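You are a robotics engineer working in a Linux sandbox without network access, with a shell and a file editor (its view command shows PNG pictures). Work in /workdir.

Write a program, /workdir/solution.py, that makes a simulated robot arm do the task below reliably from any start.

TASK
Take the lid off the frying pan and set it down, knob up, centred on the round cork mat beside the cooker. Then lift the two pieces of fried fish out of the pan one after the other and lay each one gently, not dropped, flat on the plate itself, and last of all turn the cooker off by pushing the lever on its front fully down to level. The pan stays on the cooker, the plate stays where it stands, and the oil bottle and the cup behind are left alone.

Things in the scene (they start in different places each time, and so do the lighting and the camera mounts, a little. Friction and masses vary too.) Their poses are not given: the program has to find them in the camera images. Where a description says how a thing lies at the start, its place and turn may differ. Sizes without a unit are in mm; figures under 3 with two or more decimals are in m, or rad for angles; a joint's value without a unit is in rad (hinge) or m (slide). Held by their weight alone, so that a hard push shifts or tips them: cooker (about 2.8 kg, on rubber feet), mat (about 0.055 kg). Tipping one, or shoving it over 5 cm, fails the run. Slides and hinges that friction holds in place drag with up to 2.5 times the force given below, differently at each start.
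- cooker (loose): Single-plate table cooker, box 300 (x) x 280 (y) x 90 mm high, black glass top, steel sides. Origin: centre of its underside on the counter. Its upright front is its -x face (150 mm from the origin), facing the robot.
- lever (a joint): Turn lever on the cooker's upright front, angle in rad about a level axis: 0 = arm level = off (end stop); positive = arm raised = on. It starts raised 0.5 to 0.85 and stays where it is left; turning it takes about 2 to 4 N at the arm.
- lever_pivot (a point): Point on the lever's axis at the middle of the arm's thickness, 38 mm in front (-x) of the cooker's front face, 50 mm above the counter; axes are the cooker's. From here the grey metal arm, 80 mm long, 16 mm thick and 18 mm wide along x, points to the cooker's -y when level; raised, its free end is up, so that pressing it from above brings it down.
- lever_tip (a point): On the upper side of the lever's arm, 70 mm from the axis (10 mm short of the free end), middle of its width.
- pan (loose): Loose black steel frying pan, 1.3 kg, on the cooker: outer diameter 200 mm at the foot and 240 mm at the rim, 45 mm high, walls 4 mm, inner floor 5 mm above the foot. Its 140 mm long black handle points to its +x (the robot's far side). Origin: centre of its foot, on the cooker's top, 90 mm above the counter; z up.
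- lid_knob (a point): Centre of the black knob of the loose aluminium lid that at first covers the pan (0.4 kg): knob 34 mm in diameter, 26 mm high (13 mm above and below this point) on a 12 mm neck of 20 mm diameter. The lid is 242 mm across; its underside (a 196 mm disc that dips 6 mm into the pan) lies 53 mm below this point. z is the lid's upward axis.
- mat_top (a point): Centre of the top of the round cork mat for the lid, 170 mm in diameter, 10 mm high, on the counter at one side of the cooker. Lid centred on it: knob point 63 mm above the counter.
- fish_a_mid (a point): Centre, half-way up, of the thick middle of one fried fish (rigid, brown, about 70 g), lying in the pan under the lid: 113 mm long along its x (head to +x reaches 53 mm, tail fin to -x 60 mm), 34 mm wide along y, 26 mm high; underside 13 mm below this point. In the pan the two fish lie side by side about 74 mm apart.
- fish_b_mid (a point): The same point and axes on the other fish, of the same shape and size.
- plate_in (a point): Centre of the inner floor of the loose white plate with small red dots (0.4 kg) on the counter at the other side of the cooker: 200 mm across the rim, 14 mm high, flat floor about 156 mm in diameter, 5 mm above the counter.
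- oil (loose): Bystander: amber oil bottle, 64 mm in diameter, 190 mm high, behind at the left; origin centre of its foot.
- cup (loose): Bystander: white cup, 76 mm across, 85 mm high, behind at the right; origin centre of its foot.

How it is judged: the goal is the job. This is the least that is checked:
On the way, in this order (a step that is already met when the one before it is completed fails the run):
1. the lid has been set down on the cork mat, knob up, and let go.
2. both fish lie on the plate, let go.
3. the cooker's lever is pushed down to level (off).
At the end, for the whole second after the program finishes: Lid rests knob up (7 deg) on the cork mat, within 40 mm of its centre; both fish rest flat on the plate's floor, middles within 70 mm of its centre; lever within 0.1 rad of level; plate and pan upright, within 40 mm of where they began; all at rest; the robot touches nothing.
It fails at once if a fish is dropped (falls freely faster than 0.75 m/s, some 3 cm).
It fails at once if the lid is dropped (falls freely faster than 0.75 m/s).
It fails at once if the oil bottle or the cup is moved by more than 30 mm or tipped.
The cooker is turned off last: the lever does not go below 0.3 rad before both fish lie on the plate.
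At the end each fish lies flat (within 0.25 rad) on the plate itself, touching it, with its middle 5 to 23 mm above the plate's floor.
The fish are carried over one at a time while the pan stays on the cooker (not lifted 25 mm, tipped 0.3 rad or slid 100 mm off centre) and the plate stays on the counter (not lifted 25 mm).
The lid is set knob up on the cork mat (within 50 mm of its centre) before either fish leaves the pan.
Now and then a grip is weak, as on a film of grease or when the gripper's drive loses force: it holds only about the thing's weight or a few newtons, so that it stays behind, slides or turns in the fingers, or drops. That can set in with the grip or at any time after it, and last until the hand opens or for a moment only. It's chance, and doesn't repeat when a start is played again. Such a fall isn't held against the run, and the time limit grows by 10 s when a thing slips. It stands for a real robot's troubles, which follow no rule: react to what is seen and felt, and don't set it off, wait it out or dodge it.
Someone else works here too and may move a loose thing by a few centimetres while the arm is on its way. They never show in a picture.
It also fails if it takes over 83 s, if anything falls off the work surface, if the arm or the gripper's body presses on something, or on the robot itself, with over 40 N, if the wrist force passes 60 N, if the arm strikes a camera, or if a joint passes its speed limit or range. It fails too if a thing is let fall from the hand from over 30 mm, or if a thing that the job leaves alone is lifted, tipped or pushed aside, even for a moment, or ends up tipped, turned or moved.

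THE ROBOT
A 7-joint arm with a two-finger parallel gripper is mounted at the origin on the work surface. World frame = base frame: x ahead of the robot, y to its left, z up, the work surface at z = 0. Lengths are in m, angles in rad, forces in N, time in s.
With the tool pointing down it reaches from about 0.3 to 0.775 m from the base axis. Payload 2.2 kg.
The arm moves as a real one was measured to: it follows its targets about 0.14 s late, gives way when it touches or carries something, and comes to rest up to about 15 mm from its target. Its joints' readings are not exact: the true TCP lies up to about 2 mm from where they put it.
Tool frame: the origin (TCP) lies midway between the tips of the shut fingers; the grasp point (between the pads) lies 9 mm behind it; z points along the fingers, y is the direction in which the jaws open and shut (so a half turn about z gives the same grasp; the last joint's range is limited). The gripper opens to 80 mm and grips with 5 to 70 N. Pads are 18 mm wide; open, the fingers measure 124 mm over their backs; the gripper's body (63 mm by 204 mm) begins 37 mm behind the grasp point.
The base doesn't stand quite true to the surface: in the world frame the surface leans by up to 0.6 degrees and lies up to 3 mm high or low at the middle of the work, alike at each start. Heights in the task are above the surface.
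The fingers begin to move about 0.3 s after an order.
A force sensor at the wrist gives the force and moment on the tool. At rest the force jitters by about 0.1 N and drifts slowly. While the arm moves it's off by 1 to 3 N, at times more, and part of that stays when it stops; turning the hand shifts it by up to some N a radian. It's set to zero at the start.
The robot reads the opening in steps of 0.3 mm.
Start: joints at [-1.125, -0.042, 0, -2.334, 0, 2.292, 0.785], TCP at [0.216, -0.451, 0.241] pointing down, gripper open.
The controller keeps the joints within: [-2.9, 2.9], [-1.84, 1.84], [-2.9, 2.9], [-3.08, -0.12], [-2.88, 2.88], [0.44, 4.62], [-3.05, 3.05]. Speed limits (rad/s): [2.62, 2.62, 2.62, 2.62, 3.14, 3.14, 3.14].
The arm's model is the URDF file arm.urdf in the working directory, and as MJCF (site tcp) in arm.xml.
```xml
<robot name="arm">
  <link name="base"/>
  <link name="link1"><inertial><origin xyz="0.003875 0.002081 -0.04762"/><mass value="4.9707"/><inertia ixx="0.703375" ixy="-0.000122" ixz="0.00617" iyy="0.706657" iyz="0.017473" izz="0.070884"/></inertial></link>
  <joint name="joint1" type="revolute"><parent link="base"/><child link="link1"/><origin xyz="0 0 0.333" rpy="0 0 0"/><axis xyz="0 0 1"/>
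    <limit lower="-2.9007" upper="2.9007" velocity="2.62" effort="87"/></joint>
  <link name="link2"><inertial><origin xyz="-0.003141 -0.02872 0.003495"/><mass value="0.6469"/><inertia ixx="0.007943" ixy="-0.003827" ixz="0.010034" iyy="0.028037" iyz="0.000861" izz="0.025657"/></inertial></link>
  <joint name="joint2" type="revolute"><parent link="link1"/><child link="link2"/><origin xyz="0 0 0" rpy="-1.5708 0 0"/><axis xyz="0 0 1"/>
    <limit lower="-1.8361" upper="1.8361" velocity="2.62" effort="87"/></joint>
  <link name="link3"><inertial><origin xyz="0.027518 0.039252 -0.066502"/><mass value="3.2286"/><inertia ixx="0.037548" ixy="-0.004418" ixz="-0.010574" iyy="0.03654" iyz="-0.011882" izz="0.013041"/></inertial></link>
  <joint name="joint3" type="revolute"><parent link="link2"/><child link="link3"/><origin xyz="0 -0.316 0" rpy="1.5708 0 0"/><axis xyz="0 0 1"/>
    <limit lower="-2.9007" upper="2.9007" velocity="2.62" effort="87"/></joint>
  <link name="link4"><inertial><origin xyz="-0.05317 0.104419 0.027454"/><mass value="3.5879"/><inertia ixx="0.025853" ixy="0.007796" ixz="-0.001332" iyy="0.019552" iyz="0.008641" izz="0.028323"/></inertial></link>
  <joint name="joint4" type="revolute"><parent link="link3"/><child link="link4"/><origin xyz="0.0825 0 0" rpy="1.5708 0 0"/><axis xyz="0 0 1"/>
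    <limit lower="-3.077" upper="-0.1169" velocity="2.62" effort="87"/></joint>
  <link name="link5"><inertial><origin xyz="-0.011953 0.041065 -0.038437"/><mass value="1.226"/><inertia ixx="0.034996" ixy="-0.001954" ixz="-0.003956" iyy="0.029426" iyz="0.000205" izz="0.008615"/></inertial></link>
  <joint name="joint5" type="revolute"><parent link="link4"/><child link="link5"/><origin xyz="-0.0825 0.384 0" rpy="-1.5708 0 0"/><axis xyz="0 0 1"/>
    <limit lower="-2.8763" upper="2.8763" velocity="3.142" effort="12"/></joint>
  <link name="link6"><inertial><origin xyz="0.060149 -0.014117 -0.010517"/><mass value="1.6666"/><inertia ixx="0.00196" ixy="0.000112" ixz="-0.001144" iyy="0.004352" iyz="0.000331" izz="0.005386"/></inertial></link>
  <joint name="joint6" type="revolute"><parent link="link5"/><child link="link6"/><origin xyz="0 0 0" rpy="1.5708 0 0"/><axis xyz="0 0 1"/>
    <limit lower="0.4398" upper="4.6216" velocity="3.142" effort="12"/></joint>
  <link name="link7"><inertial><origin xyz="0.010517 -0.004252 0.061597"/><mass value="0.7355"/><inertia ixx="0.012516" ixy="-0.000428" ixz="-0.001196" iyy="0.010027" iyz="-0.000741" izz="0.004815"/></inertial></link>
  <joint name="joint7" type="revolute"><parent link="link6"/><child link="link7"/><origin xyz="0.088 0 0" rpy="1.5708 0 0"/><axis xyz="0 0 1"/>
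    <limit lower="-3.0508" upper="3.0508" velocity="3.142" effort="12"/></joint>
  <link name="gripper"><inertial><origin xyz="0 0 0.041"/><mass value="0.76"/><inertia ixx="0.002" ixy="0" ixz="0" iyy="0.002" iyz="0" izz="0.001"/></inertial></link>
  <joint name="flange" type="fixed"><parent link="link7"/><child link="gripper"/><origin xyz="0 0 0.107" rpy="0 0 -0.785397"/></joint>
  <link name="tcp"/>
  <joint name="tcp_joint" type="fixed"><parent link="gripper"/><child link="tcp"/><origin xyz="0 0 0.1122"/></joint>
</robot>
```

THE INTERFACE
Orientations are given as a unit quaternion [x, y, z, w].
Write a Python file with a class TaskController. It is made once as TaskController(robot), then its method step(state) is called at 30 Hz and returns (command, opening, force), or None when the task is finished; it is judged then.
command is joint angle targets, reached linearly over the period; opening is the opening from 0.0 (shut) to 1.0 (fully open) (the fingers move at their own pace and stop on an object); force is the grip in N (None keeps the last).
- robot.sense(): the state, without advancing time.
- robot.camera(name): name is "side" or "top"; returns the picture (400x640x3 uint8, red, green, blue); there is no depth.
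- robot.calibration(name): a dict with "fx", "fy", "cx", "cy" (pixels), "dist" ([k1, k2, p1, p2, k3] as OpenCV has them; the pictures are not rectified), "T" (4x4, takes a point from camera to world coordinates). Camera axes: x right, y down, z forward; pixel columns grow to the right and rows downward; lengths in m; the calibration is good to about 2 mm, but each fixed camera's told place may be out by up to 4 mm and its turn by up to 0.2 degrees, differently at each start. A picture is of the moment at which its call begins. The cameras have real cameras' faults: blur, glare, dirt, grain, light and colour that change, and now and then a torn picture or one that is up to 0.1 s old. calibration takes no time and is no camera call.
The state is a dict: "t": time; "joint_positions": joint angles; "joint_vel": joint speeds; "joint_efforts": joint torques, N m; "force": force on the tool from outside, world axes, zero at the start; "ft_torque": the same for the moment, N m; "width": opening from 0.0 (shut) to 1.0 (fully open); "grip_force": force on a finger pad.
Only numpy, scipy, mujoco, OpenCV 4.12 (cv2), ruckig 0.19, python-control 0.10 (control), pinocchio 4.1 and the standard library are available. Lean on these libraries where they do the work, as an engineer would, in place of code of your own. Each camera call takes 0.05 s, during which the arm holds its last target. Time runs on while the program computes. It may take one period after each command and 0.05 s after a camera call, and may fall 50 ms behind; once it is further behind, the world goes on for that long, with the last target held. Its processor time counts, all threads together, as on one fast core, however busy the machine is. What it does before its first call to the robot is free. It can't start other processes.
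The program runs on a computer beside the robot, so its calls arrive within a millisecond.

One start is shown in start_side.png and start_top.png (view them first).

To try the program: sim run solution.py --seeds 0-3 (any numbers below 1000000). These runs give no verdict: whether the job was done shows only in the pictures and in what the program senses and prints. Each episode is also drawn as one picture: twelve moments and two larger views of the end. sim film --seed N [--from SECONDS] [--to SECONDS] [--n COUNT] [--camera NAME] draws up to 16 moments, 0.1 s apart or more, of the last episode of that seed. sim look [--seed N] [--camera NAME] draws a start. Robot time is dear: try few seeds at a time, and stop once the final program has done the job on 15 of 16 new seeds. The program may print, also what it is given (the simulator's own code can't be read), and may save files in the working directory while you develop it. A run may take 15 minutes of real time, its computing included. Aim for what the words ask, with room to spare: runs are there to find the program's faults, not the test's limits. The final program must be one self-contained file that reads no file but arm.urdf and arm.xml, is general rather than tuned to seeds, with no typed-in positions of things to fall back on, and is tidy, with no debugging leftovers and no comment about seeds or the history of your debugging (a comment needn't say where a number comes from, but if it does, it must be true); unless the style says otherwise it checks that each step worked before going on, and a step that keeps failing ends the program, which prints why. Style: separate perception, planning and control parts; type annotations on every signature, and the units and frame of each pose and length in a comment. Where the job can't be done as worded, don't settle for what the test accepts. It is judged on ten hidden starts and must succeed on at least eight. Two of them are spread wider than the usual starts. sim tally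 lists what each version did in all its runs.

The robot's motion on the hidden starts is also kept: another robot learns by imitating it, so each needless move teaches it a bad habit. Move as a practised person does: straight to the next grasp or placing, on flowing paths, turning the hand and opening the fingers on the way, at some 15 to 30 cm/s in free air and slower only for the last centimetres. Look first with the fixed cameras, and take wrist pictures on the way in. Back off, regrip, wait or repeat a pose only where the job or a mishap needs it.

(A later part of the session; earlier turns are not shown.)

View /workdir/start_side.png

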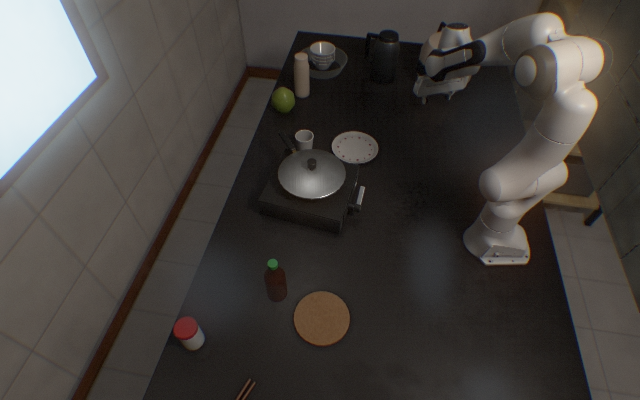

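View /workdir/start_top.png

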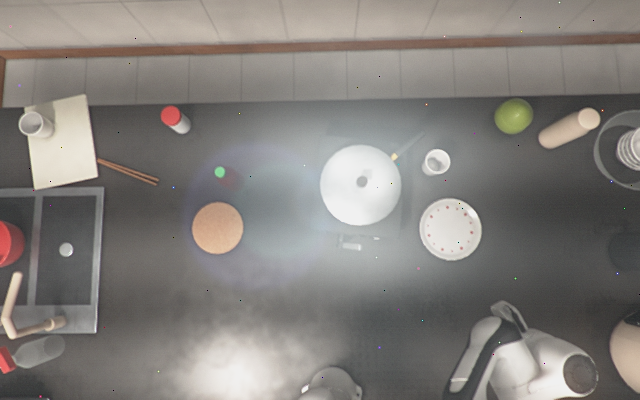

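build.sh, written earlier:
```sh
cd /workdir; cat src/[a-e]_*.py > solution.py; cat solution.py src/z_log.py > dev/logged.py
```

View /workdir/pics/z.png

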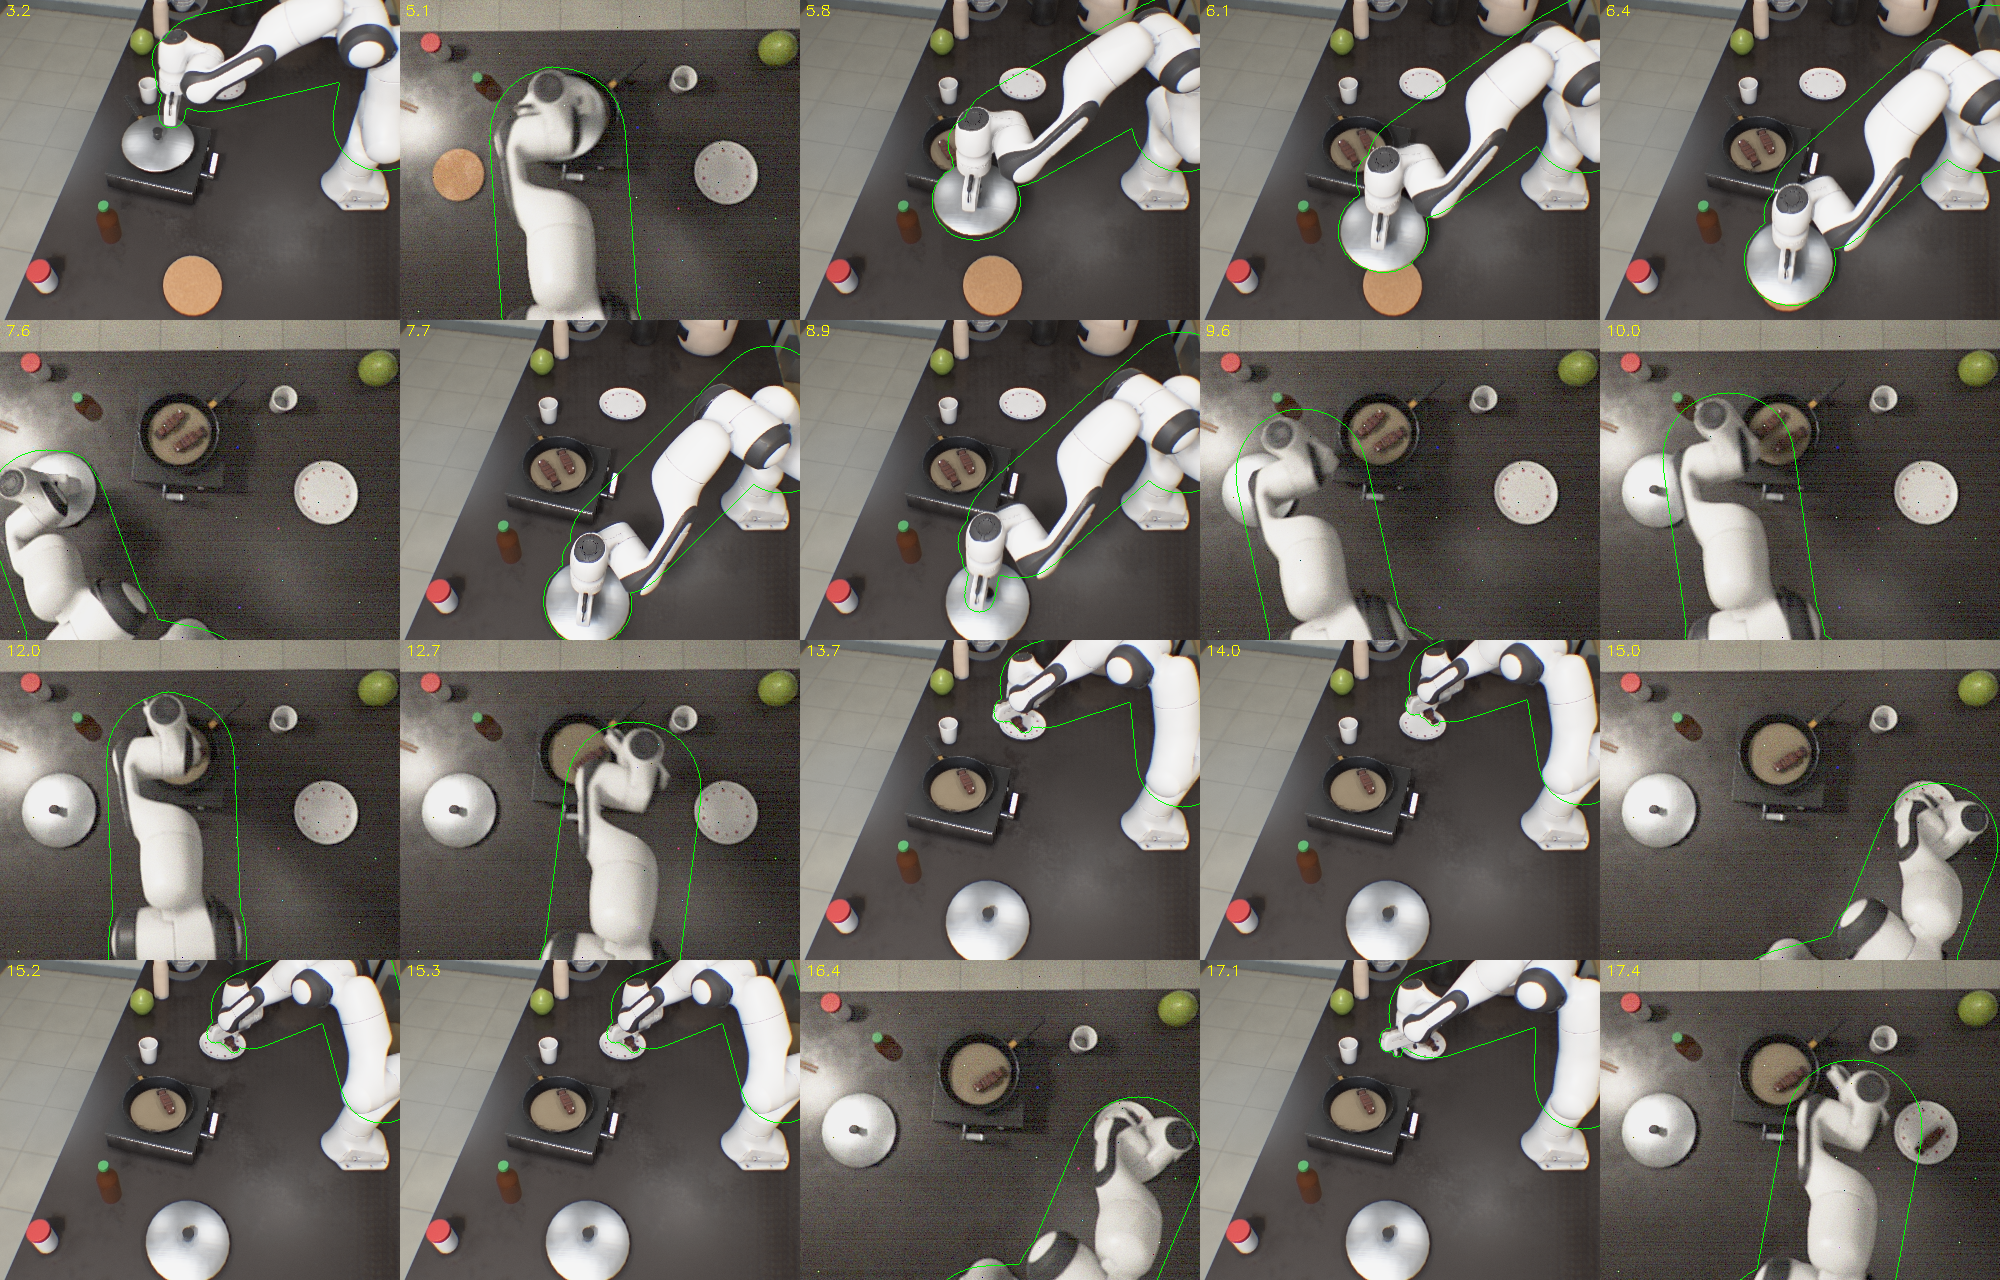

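```bash
cd /workdir; cat > dev/ed.py <<'E'
class Ed:
    def __init__(e,p): e.p='/workdir/src/'+p; e.s=open(e.p).read()
    def rep(e,a,b):
        assert e.s.count(a)==1,(e.s.count(a),a)
        e.s=e.s.replace(a,b); return e
    def between(e,a,b,new):
        i=e.s.index(a);j=e.s.index(b,i) if b else len(e.s);e.s=e.s[:i]+new+e.s[j:]; return e
    def save(e): open(e.p,'w').write(e.s)
E
PYTHONPATH=dev python - <<'E'
from ed import Ed
e=Ed('d_control.py')
e.between('        joints = self.data.xpos','        parts.append((tcp + np.array([y','''        parts = [(self.data.xpos[link] + np.array(ends) @ self.data.xmat[link].reshape(3, 3).T, radius)
                 for link, ends, radius in self.LINK_SHAPES]
''')
e.rep('''Joint angles q in rad."""

''','''Joint angles q in rad."""

    LINK_SHAPES = (  # link number, points (m, that link's frame), radius (m)
        (1, ((0, 0, -0.33), (0, 0, 0)), 0.085),
        (2, ((0, 0, -0.06), (0, 0, 0.06), (0, -0.316, 0)), 0.07),
        (4, ((0, 0, -0.06), (0, 0, 0.06), (-0.0825, 0.16, 0)), 0.066),
        (5, ((0, 0, -0.26), (0, 0.02, -0.18)), 0.06),
        (5, ((0, 0.03, -0.2), (0, 0.085, -0.12), (0, 0.09, 0)), 0.04),
        (5, ((0, 0, 0), (0, 0.075, 0)), 0.056),
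        (6, ((0, 0, 0), (0.088, 0, 0)), 0.056),
        (7, ((0, 0, -0.04), (0, 0, 0.09)), 0.052),
    )

''')
e.rep('torque = (damper @ speed +','torque = (damper @ (speed + acceleration * step / 2) +')
e.save()
e=Ed('b_perception.py')
e.rep('total[0] < 0.85 * sighting','total[0] < 0.8 * sighting')
e.rep('ENOUGH_IN_VIEW = 0.25','ENOUGH_IN_VIEW = 0.2')
e.save()
e=Ed('c_planning.py')
e.between('def served(','def fish_placing','''def served(scene: Scene, fish: Thing) -> bool:
    """Whether a fish lies on the plate's floor from end to end, clear of the other fish or leaving room for it."""
    spine = fish.pose[:3] + np.outer(np.linspace(-0.05, 0.05, 5), heading(fish.pose[3]))
    if fish.pose[2] > PLATE_FLOOR + FISH_HEIGHT or level_distance(spine, scene.plate.pose).max() > PLATE_FLOOR_RADIUS:
        return False
    other = next(other for other in scene.fish if other is not fish)
    if scene.ground(other.pose) == PLATE_FLOOR:
        return bool(fish_obstacle(other.pose).distance(spine).min() > 0.004)
    return bool(abs((fish.pose - scene.plate.pose)[:3] @ heading(fish.pose[3] + np.pi / 2)) > 0.018)


''')
e.save()
E
cat > src/e_task.py <<'E'


# ---------------------------------------------------------------------------------------------------------------
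# The task: each step is a generator that yields once a period
# ---------------------------------------------------------------------------------------------------------------

Steps = Generator[None, None, Any]

TRIES = 4  # for each kind of mishap
LID_GRIP = 45.0  # N
FISH_GRIP = 20.0  # N
LID_WEIGHT = 3.8  # N
SET_DOWN_FORCE = 2.5  # N
BUMP_FORCE = 9.0  # N
END_STOP_FORCE = 6.0  # N on top of the lever's drag
JAM_FORCE = 20.0  # N, well above the lever's drag


class TaskController:
    """Runs the job, one period for each call of step."""

    def __init__(self, robot: Any) -> None:
        cv2.setNumThreads(1)
        kinematics = Kinematics()
        self.robot = robot
        self.cameras = [Camera(name, robot.calibration(name)) for name in CAMERAS]
        self.last_camera = 0
        self.arm = Arm(kinematics, robot.sense())
        self.scene: Scene | None = None
        self.held: Thing | None = None
        self.held_width = 0.0  # m
        self.job = self.run()

    def step(self, state: State) -> tuple[Array, float, float] | None:
        self.arm.observe(state)
        try:
            next(self.job)
        except StopIteration:
            return None
        return self.arm.command(self.robot.sense()["t"])

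    def run(self) -> Steps:
        """Work on from whatever state things are in, until the job is done or one mishap keeps coming back."""
        mishaps: Counter[str] = Counter()
        while True:
            try:
                return (yield from self.work())
            except Mishap as mishap:
                mishaps[str(mishap)] += 1
                if mishaps[str(mishap)] == TRIES:
                    print(f"Stopped at {self.arm.time:.1f} s after {TRIES} tries: {mishap}")
                    return None
                print(f"Trying again at {self.arm.time:.1f} s: {mishap}")
                yield from self.recover()

    def work(self) -> Steps:
        scene = self.scene = self.scene or survey(self.look())
        if not scene.lid.confirmed:
            yield from self.find_lid_again()
        if not lid_on_mat(scene):
            yield from self.move_lid()
        if not scene.fish:
            yield from self.clear_view_of(scene.pan)
            scene.fish = find_fish_in_pan(self.look(), scene)
        for fish in scene.fish:
            if not fish.confirmed:
                yield from self.find_fish_again(fish)
        while waiting := [fish for fish in scene.fish if not served(scene, fish)]:
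            yield from self.move_fish(next_fish(scene, waiting, self.arm.tcp))
        yield from self.turn_off()

    # ----- Looking

    @property
    def load(self) -> Outline | None:
        return self.held.outline if self.held else None

    def look(self) -> list[View]:
        """Views from both cameras with the arm at rest: the median of three pictures, against grain and tears."""
        views = []
        for camera in self.cameras:
            a, b, c = (self.robot.camera(camera.name) for _ in range(3))
            median = np.maximum(np.minimum(a, b), np.minimum(np.maximum(a, b), c))
            views.append(View(camera, median, self.arm.blockers(self.load)))
        return views

    def shares_in_view(self, things: Sequence[Thing], blockers: Sequence[Blocker]) -> Array:
        """How much of each thing's outline (rows) each camera (columns) sees."""
        return np.transpose([camera.shares_in_view([thing.outline.points(camera.name, thing.pose) for thing in things], blockers)
                             for camera in self.cameras])

    def track(self, thing: Thing, views: Sequence[View]) -> bool:
        """Update a thing from views. True if it has moved."""
        return self.scene.track(thing, views, self.held)

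    def glance(self, target: Thing, others: Sequence[Thing]) -> Steps:
        """One picture on the move, if a camera sees the target or another, unconfirmed thing. True if the target moved."""
        things = [target, *(thing for thing in others if not thing.confirmed)]
        shares = self.shares_in_view(things, self.arm.blockers(self.load))
        shares[0] *= shares[0] >= ENOUGH_IN_VIEW
        shares[1:] *= shares[1:] >= 0.65
        if not shares.any():
            return False
        worth = shares.sum(axis=0) + shares[0]
        worth[self.last_camera] *= 0.85
        self.last_camera = int(np.argmax(worth))
        camera = self.cameras[self.last_camera]
        self.arm.pause_next = True
        yield
        view = View(camera, self.robot.camera(camera.name), self.arm.blockers(self.load))
        moved = [thing for thing, share in zip(things, shares[:, self.last_camera]) if share and self.track(thing, [view])]
        return target in moved

    def confirm(self, things: Sequence[Thing]) -> Steps:
        """Stop and look for those of the things that were not seen on the way."""
        unseen = [thing for thing in things if not thing.confirmed]
        if unseen:
            yield from self.settle()
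            views = self.look()
            for thing in unseen:
                self.track(thing, views)

    def clear_view_of(self, thing: Thing) -> Steps:
        """Move aside, if need be, until the cameras see a thing's place well."""
        kinematics, q = self.arm.kinematics, self.arm.state["joint_positions"]

        def seen_from(angles: Array) -> float:
            return self.shares_in_view([thing], kinematics.blockers(angles, self.arm.width, None)).sum()

        if seen_from(q) < 1.5:
            poses = lookout_poses(self.arm.reference.lead)
            seen = [min(seen_from(kinematics.inverse(pose, kinematics.inverse(pose, q))), 1.9) for pose in poses]
            yield from self.travel(lambda: poses[int(np.argmax(seen))], LIFT_SPEED)
            yield from self.settle()

    def find_lid_again(self) -> Steps:
        lid = self.scene.lid
        yield from self.clear_view_of(lid)
        views = self.look()
        lid.pose, lid.confirmed = required(find_lid(views, lid.pose), "lid"), True
        self.track(self.scene.mat, views)

    def find_fish_again(self, fish: Thing) -> Steps:
        yield from self.clear_view_of(fish)
        views = self.look()
        others = [other for other in self.scene.fish if other is not fish and other.confirmed]
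        for thing in (self.scene.plate, self.scene.pan, *others):
            self.track(thing, views)
        sighting = find_fish(views, self.scene, fish.pose, 0.2, [other.pose for other in others])
        fish.pose, fish.confirmed = required(sighting, "fish"), True

    # ----- Moving

    def feel(self, usual: float, limit: float) -> bool:
        """Watch the grip. True, with the arm stopped, if the upward force is `limit` (N) above its usual value (N)."""
        if self.held and self.arm.width < self.held_width - 0.011:
            raise Mishap("lost hold of the " + ("lid" if self.load is LID else "fish"))
        if self.arm.lasting_lift() - usual > limit or self.arm.state["force"][2] - usual > 2 * limit + BUMP_FORCE:
            self.arm.stop_on_contact()
            return True
        return False

    def travel(self, goal: Callable[[], Array], end_speed: float, target: Thing | None = None,
               others: Sequence[Thing] = (), opening: float | None = None) -> Steps:
        """Go to the hand pose goal(), which is asked anew whenever the target is seen to move.

        Other things are looked for on the way, and the fingers take an opening (m) once they are clear. Returns True
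        while the hand is still moving in, or False if it met something first.
        """
        arm = self.arm

        def set_out(rise: float) -> None:
            parts = hand_parts(max(arm.width, opening or 0.0), self.load)
            arm.follow(plan_route(arm.reference.lead, goal(), parts, obstacles_in(self.scene, self.held), rise, end_speed))

        start, usual = arm.tcp, arm.usual_lift()
        set_out(0.035 if start[2] < 0.19 else 0.0)
        next_glance = arm.time + 0.6
        under_way = False
        while not arm.reference.at_end:
            yield
            to_go = np.linalg.norm(arm.tcp - arm.reference.route[-1, :3])
            under_way = under_way or np.linalg.norm(arm.tcp - start) > 0.02
            if opening is not None and under_way:
                arm.opening = opening
            if to_go > 0.03:
                usual = arm.usual_lift()
            if self.feel(usual, BUMP_FORCE if under_way else 2 * JAM_FORCE):
                return False
            if target and arm.time >= next_glance and to_go > 0.035:
                moved = yield from self.glance(target, others)
                next_glance = arm.time + (0.1 if moved else 0.2 if to_go < 0.25 else 0.45)
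                if moved:
                    set_out(0.0)
        return True

    def settle(self) -> Steps:
        while not self.arm.resting:
            yield

    def recover(self) -> Steps:
        """After a mishap: stop, and open the fingers if they have lost their load or closed on it badly."""
        arm = self.arm
        arm.brake()
        if self.held:
            self.held.pose = np.r_[arm.tcp[:2], self.scene.ground(arm.tcp) + FISH_HEIGHT / 2, self.held.pose[3], 0, 0]
            self.held.confirmed = False
            self.held, arm.load = None, 0.0
            arm.opening = min(max(self.held_width + 0.012, 0.05), FULL_OPENING)
        ordered = arm.time
        yield
        while not arm.resting or (arm.width < arm.opening - 0.008 and arm.time < ordered + 1.5):
            yield

    def pick(self, thing: Thing, grasp: Callable[[], Array], opening: float, others: Sequence[Thing] = ()) -> Steps:
        """Reach for a thing, with the fingers at an opening (m), until it is time to close them."""
        arm = self.arm
        free = yield from self.travel(grasp, REACH_SPEED, thing, others, opening)
        usual, goal = arm.usual_lift(), grasp()
        while free and not arm.resting and np.linalg.norm(arm.tcp - goal[:3]) > 0.012:
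            yield
            free = not self.feel(usual, BUMP_FORCE)
        if np.linalg.norm(arm.tcp - goal[:3]) > 0.012:
            thing.confirmed = False
            raise Mishap("the fingers met something short of the grasp")

    def close_on(self, thing: Thing, grip: float) -> Steps:
        """Close the fingers with a grip (N), and check by their opening that they hold the thing."""
        arm = self.arm
        arm.opening, arm.grip = 0.0, grip
        ordered, usual = arm.time, arm.usual_lift()
        while arm.time < ordered + 0.45 or abs(arm.past[-3]["width"] - arm.state["width"]) > 0.005:
            yield
            arm.touching = arm.touching or arm.state["grip_force"] > 2.0 or self.feel(usual, BUMP_FORCE)
        self.held, self.held_width = thing, arm.width
        if not 0.022 < arm.width < 0.04:
            raise Mishap("the fingers did not close on the thing as they should")

    def place(self, placing: Callable[[], Array], support: Thing, opening: float) -> Steps:
        """Carry the held thing to a support, lower it until it rests, and order the fingers to an opening (m)."""
        arm = self.arm
        free = yield from self.travel(lambda: placing() + np.r_[0.011 * UP, 0, 0, 0], 0.12, support)
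        goal, usual = placing(), arm.usual_lift()
        if free:
            arm.follow(np.r_[goal - np.r_[0.012 * UP, 0, 0, 0], TOUCH_SPEED][None])
        while free and not arm.resting:
            yield
            free = not self.feel(usual, SET_DOWN_FORCE if arm.tcp[2] < goal[2] + 0.006 else BUMP_FORCE)
        arm.load, arm.opening = 0.0, opening
        yield

    def let_go(self, pose: Array) -> Steps:
        """Wait for the opening fingers to part from the held thing, which is then believed to have a pose."""
        ordered = self.arm.time
        while self.arm.width < self.held_width + 0.003:
            if self.arm.time > ordered + 2.0:
                raise Mishap("the fingers do not open")
            yield
        self.held.pose, self.held.confirmed = pose, False
        self.held = None

    # ----- The steps of the job

    def move_lid(self) -> Steps:
        scene, arm, lid = self.scene, self.arm, self.scene.lid
        yaw = np.arctan2(lid.pose[1], lid.pose[0])
        yield from self.pick(lid, lambda: knob_grasp(lid.pose, yaw), 0.07)
        yield from self.close_on(lid, LID_GRIP)
        arm.load = LID_WEIGHT
        yield from self.place(lambda: lid_placing(scene, yaw), scene.mat, 0.06)
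        views = self.look()
        yield from self.let_go(make_pose([*arm.tcp[:2], MAT_TOP + LID_RIM]))
        scene.fish = scene.fish or find_fish_in_pan(views, scene)

    def move_fish(self, fish: Thing) -> Steps:
        scene, arm = self.scene, self.arm
        other = next(other for other in scene.fish if other is not fish)
        start_yaw = arm.reference.lead[3]
        yield from self.pick(fish, lambda: fish_grasp(fish.pose, start_yaw), fish_opening(scene, fish), [scene.lid, other])
        yield from self.confirm([scene.lid])
        if not (scene.lid.confirmed and lid_on_mat(scene)):
            raise Mishap("the lid is not seen on the mat")
        yield from self.close_on(fish, FISH_GRIP)
        goal, plate = fish_placing(scene, fish, arm.reference.lead), scene.plate.pose

        def placing() -> Array:
            return goal if scene.plate.pose is plate else fish_placing(scene, fish, goal + scene.plate.pose - plate)

        yield from self.place(placing, scene.plate, self.held_width + 0.012)
        views = self.look()
        for thing in (scene.pan, scene.lever) if served(scene, other) else (scene.pan, other):
            self.track(thing, views)
        yield from self.let_go(make_pose([*arm.tcp[:2], PLATE_FLOOR + FISH_HEIGHT / 2], arm.reference.lead[3]))

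    def turn_off(self) -> Steps:
        scene, arm, lever = self.scene, self.arm, self.scene.lever
        yaw, start_angle = arm.reference.lead[3], 1.05
        if not (yield from self.travel(lambda: lever_contact(lever.pose, start_angle, yaw), 0.12, lever, scene.fish, 0.0)):
            raise Mishap("the fingers met something above the lever")
        yield from self.confirm(scene.fish)
        if not all(fish.confirmed and served(scene, fish) for fish in scene.fish):
            raise Mishap("the fish are not both seen on the plate")
        unloaded, level = arm.usual_lift(), PIVOT_HEIGHT + LEVER_HALF_THICKNESS
        arm.follow(lever_route(lever.pose, start_angle, yaw))
        stopped = False
        while not stopped and not arm.resting:
            yield
            stopped = self.feel(unloaded, JAM_FORCE) or (arm.tcp[2] < level + 0.004 and self.feel(arm.usual_lift(), END_STOP_FORCE))
        off = stopped and abs(arm.tcp[2] - level) < 0.006
        print("lever", stopped, arm.tcp[2] - level, arm.lasting_lift() - unloaded)
        arm.follow(np.r_[arm.reference.lead + np.r_[0.06 * UP, 0, 0, 0], LIFT_SPEED][None])
        yield from self.settle()
        if not off:
            yield from self.clear_view_of(lever)
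            lever.pose = required(find_lever(self.look(), scene.pan.pose, (0.1, 0.35, 0.6, 0.8)), "lever")
            raise Mishap("the lever was not felt to stop at level")
E
PYTHONPATH=dev python - <<'E'
from ed import Ed
Ed('a_head.py').rep('import deque','import Counter, deque').rep('''class StepFailed(Exception):
    """A step of the job cannot be completed; the message says why."""''','''class Mishap(Exception):
    """A step did not work; the message says why."""''').save()
e=Ed('b_perception.py')
e.rep('raise StepFailed(f"cannot see the {name} (match {sighting.quality:.2f})")','raise Mishap(f"cannot find the {name} in the pictures")')
e.between('    def share_in_view','def level_grid','''    def shares_in_view(self, outlines: Sequence[Array], blockers: Sequence[Blocker]) -> list[float]:
        """For each list of points (m, world), the share of them that no blocker hides."""
        mask = self.clear_mask(blockers)
        return [cv2.remap(mask, self.project(points[None]), None, cv2.INTER_NEAREST).mean() for points in outlines]


''')
e.rep('def find_lever(views: Sequence[View], pan: Array) -> Sighting:\n    """The raised lever of the cooker on whose middle a pan stands (m, world), for any turn of the cooker."""',
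'def find_lever(views: Sequence[View], pan: Array, angles: Sequence[float]) -> Sighting:\n    """The lever, near one of some angles (rad), of the cooker on whose middle a pan stands (m, world)."""')
e.rep('[(yaw, 0, -0.55), (yaw, 0, -0.8)]','[(yaw, 0, -angle) for angle in angles]')
e.rep('find_lever(views, lid.pose)','find_lever(views, lid.pose, (0.55, 0.8))')
e.rep('''

def required(''','''
    def track(self, thing: Thing, views: Sequence[View], held: Thing | None) -> bool:
        """Update a thing from views, and move along with it whatever it bears. True if it has moved."""
        before = thing.pose
        lying = [fish for fish in self.fish if fish is not thing and fish is not held]
        if not thing.track(views, [fish.pose for fish in lying if thing.outline is FISH]):
            return False
        shift = np.r_[thing.pose[:2] - before[:2], 0, 0, 0, 0]
        if thing is self.plate or thing is self.pan:
            for fish in lying:
                if level_distance(fish.pose, before) < PLATE_RADIUS:
                    fish.pose = fish.pose + shift
        return True


def required(''')
e.rep('def find_lid(','''def find_fish_in_pan(views: Sequence[View], scene: Scene) -> list[Thing]:
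    """Both fish, in the uncovered pan."""
    scene.pan.track(views)
    poses: list[Array] = []
    for _ in range(2):
        poses.append(required(find_fish(views, scene, scene.pan.pose, 0.08, poses), "fish"))
    return [Thing(FISH, pose) for pose in poses]


def find_lid(''')
e.save()
e=Ed('c_planning.py')
e.rep('def fish_grasp(','''def lid_on_mat(scene: Scene) -> bool:
    """Whether the lid lies level on the middle of the mat."""
    lid = scene.lid.pose
    return bool(level_distance(lid, scene.mat.pose) < 0.028 and abs(lid[2] - MAT_TOP - LID_RIM) < 0.012
                and np.abs(lid[4:]).max() < 0.1)


def next_fish(scene: Scene, waiting: Sequence[Thing], hand: Array) -> Thing:
    """The fish to take first: one that has left the pan already, else the one nearer the hand (m, world)."""
    return min(waiting, key=lambda fish: (scene.ground(fish.pose) == PAN_FLOOR, level_distance(fish.pose, hand)))


def fish_grasp(''')
e.save()
E
sh build.sh; sim run dev/logged.py --seeds 0,1,3,4,6,8,9,11
```

```text
seed 0: ran (26.99 s, 0.38 s of it while the program computed)
  peaks (forces smoothed over 0.04 s; joint_speed as a share of its limit): {'wrist_N': 13.85, 'joint_speed': 0.3}
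  printed:
      6.0 mat moved [-6.5  8.5] side q 0.44 v 0.22
    lever True -0.002741121102855952 12.918676983964298
    id 4962 t 25.4 lid-mat [0.3 6.8] True fish [([-3.0, 34.0], True), ([5.0, -34.0], True)]
seed 1: ran (25.95 s, 0.27 s of it while the program computed)
  peaks (forces smoothed over 0.04 s; joint_speed as a share of its limit): {'wrist_N': 12.03, 'joint_speed': 0.31}
  printed:
    lever True -0.0019795901579735195 12.370493591314645
    id 23661 t 24.6 lid-mat [-16.    3.1] True fish [([7.0, 35.0], True), ([-4.0, -31.0], True)]
seed 3: ran (26.81 s, 0.38 s of it while the program computed)
  peaks (forces smoothed over 0.04 s; joint_speed as a share of its limit): {'wrist_N': 15.52, 'joint_speed': 0.43}; upsets: ['mat was moved 25 mm at 1.2 s']
  printed:
      4.5 mat moved [-12.8  20.8] top q 0.73 v 1.00
      5.6 mat moved [-1.  9.] side q 0.53 v 0.32
      22.0 fish moved [4.5 4.5] side q 0.79 v 1.00
    lever True -0.0027279312231362277 14.441534934899778
    id 74975 t 25.3 lid-mat [-0.4  2.2] True fish [([23.0, 29.0], True), ([-12.0, -25.0], True)]
seed 4: stopped at 40.19 s: the program stopped with an error, or used up its computing time (40.19 s, 0.21 s of it while the program computed)
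  peaks (forces smoothed over 0.04 s; joint_speed as a share of its limit): {'wrist_N': 9.12, 'joint_speed': 0.29}
  printed:
    Traceback (most recent call last):
      File "/workdir/dev/logged.py", line 1265, in step
        _pk.dump(dict(log=s.log,pics=s.rb.pics,cal=cal,ev=_EV),open('data/run%d.pkl'%n,'wb'))
        ~~~~~~~~^^^^^^^^^^^^^^^^^^^^^^^^^^^^^^^^^^^^^^^^^^^^^^^^^^^^^^^^^^^^^^^^^^^^^^^^^^^^^
    OSError: [Errno 27] File too large
      14.4 fish moved [-8. 27.] side q 0.73 v 0.89
      15.4 fish moved [-1.2  8.2] side q 0.59 v 1.00
    Trying again at 21.3 s: the fish are not both seen on the plate
      22.3 fish moved [  5.3 -21.2] top q 0.84 v 1.00
    Trying again at 27.6 s: the fish are not both seen on the plate
      28.5 fish moved [  5.8 -19.3] top q 0.82 v 1.00
    Trying again at 33.8 s: the fish are not both seen on the plate
      34.8 fish moved [  6.7 -29.5] top q 0.81 v 1.00
    Stopped at 40.1 s after 4 tries: the fish are not both seen on the plate
    id 85906 t 40.1 lid-mat [-2.1 -0.9] True fish [([-34.0, 9.0], True), ([38.0, 42.0], True)]
seed 6: ran (28.34 s, 0.33 s of it while the program computed)
  peaks (forces smoothed over 0.04 s; joint_speed as a share of its limit): {'wrist_N': 13.2, 'joint_speed': 0.26}
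  printed:
      5.6 mat moved [-4.2  7.5] side q 0.52 v 0.30
    lever True -0.003118503832443241 12.395385450720832
    id 78685 t 26.8 lid-mat [0.4 5.6] True fish [([-8.0, -29.0], True), ([16.0, 33.0], True)]
seed 8: ran (28.43 s, 0.22 s of it while the program computed)
  peaks (forces smoothed over 0.04 s; joint_speed as a share of its limit): {'wrist_N': 11.62, 'joint_speed': 0.3}; upsets: ['mat was moved 16 mm at 5.5 s']
  printed:
      5.6 mat moved [ 8.8 14.3] side q 0.70 v 0.57
    lever True -0.0023803945597543966 9.226691091222683
    id 12702 t 27.0 lid-mat [-1.3 -5.2] True fish [([9.0, 29.0], True), ([-7.0, -35.0], True)]
seed 9: ran (27.57 s, 0.21 s of it while the program computed)
  peaks (forces smoothed over 0.04 s; joint_speed as a share of its limit): {'wrist_N': 14.37, 'joint_speed': 0.41}; upsets: ['mat was moved 22 mm at 5.7 s']
  printed:
      5.9 mat moved [-24. -11.] side q 0.86 v 0.55
    lever True -0.0025667857952036896 13.535596339295868
    id 47648 t 26.2 lid-mat [-2.   1.8] True fish [([-35.0, 20.0], True), ([26.0, -18.0], True)]
seed 11: ran (25.8 s, 0.1 s of it while the program computed)
  peaks (forces smoothed over 0.04 s; joint_speed as a share of its limit): {'wrist_N': 12.62, 'joint_speed': 0.43}
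  printed:
    lever True -0.0028801617698367907 12.45013186133922
    id 36958 t 24.4 lid-mat [2.8 5.9] True fish [([37.0, 11.0], True), ([-28.0, -10.0], True)]
seed 0 drawn, picture: /workdir/pics/film_33_0.png
seed 1 drawn, picture: /workdir/pics/film_33_1.png
seed 3 drawn, picture: /workdir/pics/film_33_3.png
seed 4 drawn, picture: /workdir/pics/film_33_4.png
seed 6 drawn, picture: /workdir/pics/film_33_6.png
seed 8 drawn, picture: /workdir/pics/film_33_8.png
seed 9 drawn, picture: /workdir/pics/film_33_9.png
seed 11 drawn, picture: /workdir/pics/film_33_11.png
8 run
```

View /workdir/pics/film_33_4.png

```bash
cd /workdir; cat > dev/crop.py <<'E'
import pickle,sys
exec(open('solution.py').read())
K=Kinematics();out=[]
for arg in sys.argv[1:]:
    n,a,b,name=arg.split(':');R=pickle.load(open(f'data/run{n}.pkl','rb'))
    for t,nm,cams,c0,pose,q_,v in R['ev']:
        if nm!=name or not float(a)<t<float(b): continue
        for cam in cams.split('+'):
            T,_,im,q,w,h=min((p for p in R['pics'] if p[1]==cam),key=lambda p:abs(p[0]-t))
            if im.ndim<3: im=cv2.imdecode(im,1)
            c=Camera(cam,R['cal'][cam]);m=c.clear_mask(K.blockers(q,w*.08,{None:None,'lid':LID,'fish':FISH}[h]))
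            u=c.project(c0[None,None])[0,0].astype(int)-50;u=np.clip(u,0,[540,300]);Z=3.8
            cr=lambda A:cv2.resize(A[u[1]:u[1]+100,u[0]:u[0]+100],None,fx=Z,fy=Z)
            I=cr(im[...,::-1]).copy();cv2.drawContours(I,cv2.findContours(1-cr(m),cv2.RETR_LIST,1)[0],-1,(0,255,0))
            for p in c.project(globals()[name.upper()].points(cam,pose)[None])[0]: cv2.circle(I,tuple(((p-u+.5)*Z).astype(int).tolist()),1,(255,0,0),-1)
            cv2.putText(I,'%s %.1f q%.2f v%.2f'%(n,t,q_,v),(5,15),0,.55,(0,255,255));out.append(I)
out=out[:20];out+=[out[0]*0]*(-len(out)%5)
cv2.imwrite('pics/z.png',np.vstack([np.hstack(out[i:i+5]) for i in range(0,len(out),5)]))
E
python dev/crop.py 4962:5:7:mat 74975:5:7:mat 78685:5:7:mat 23661:5:7:mat 36958:4.5:7:mat
```

View /workdir/pics/z.png

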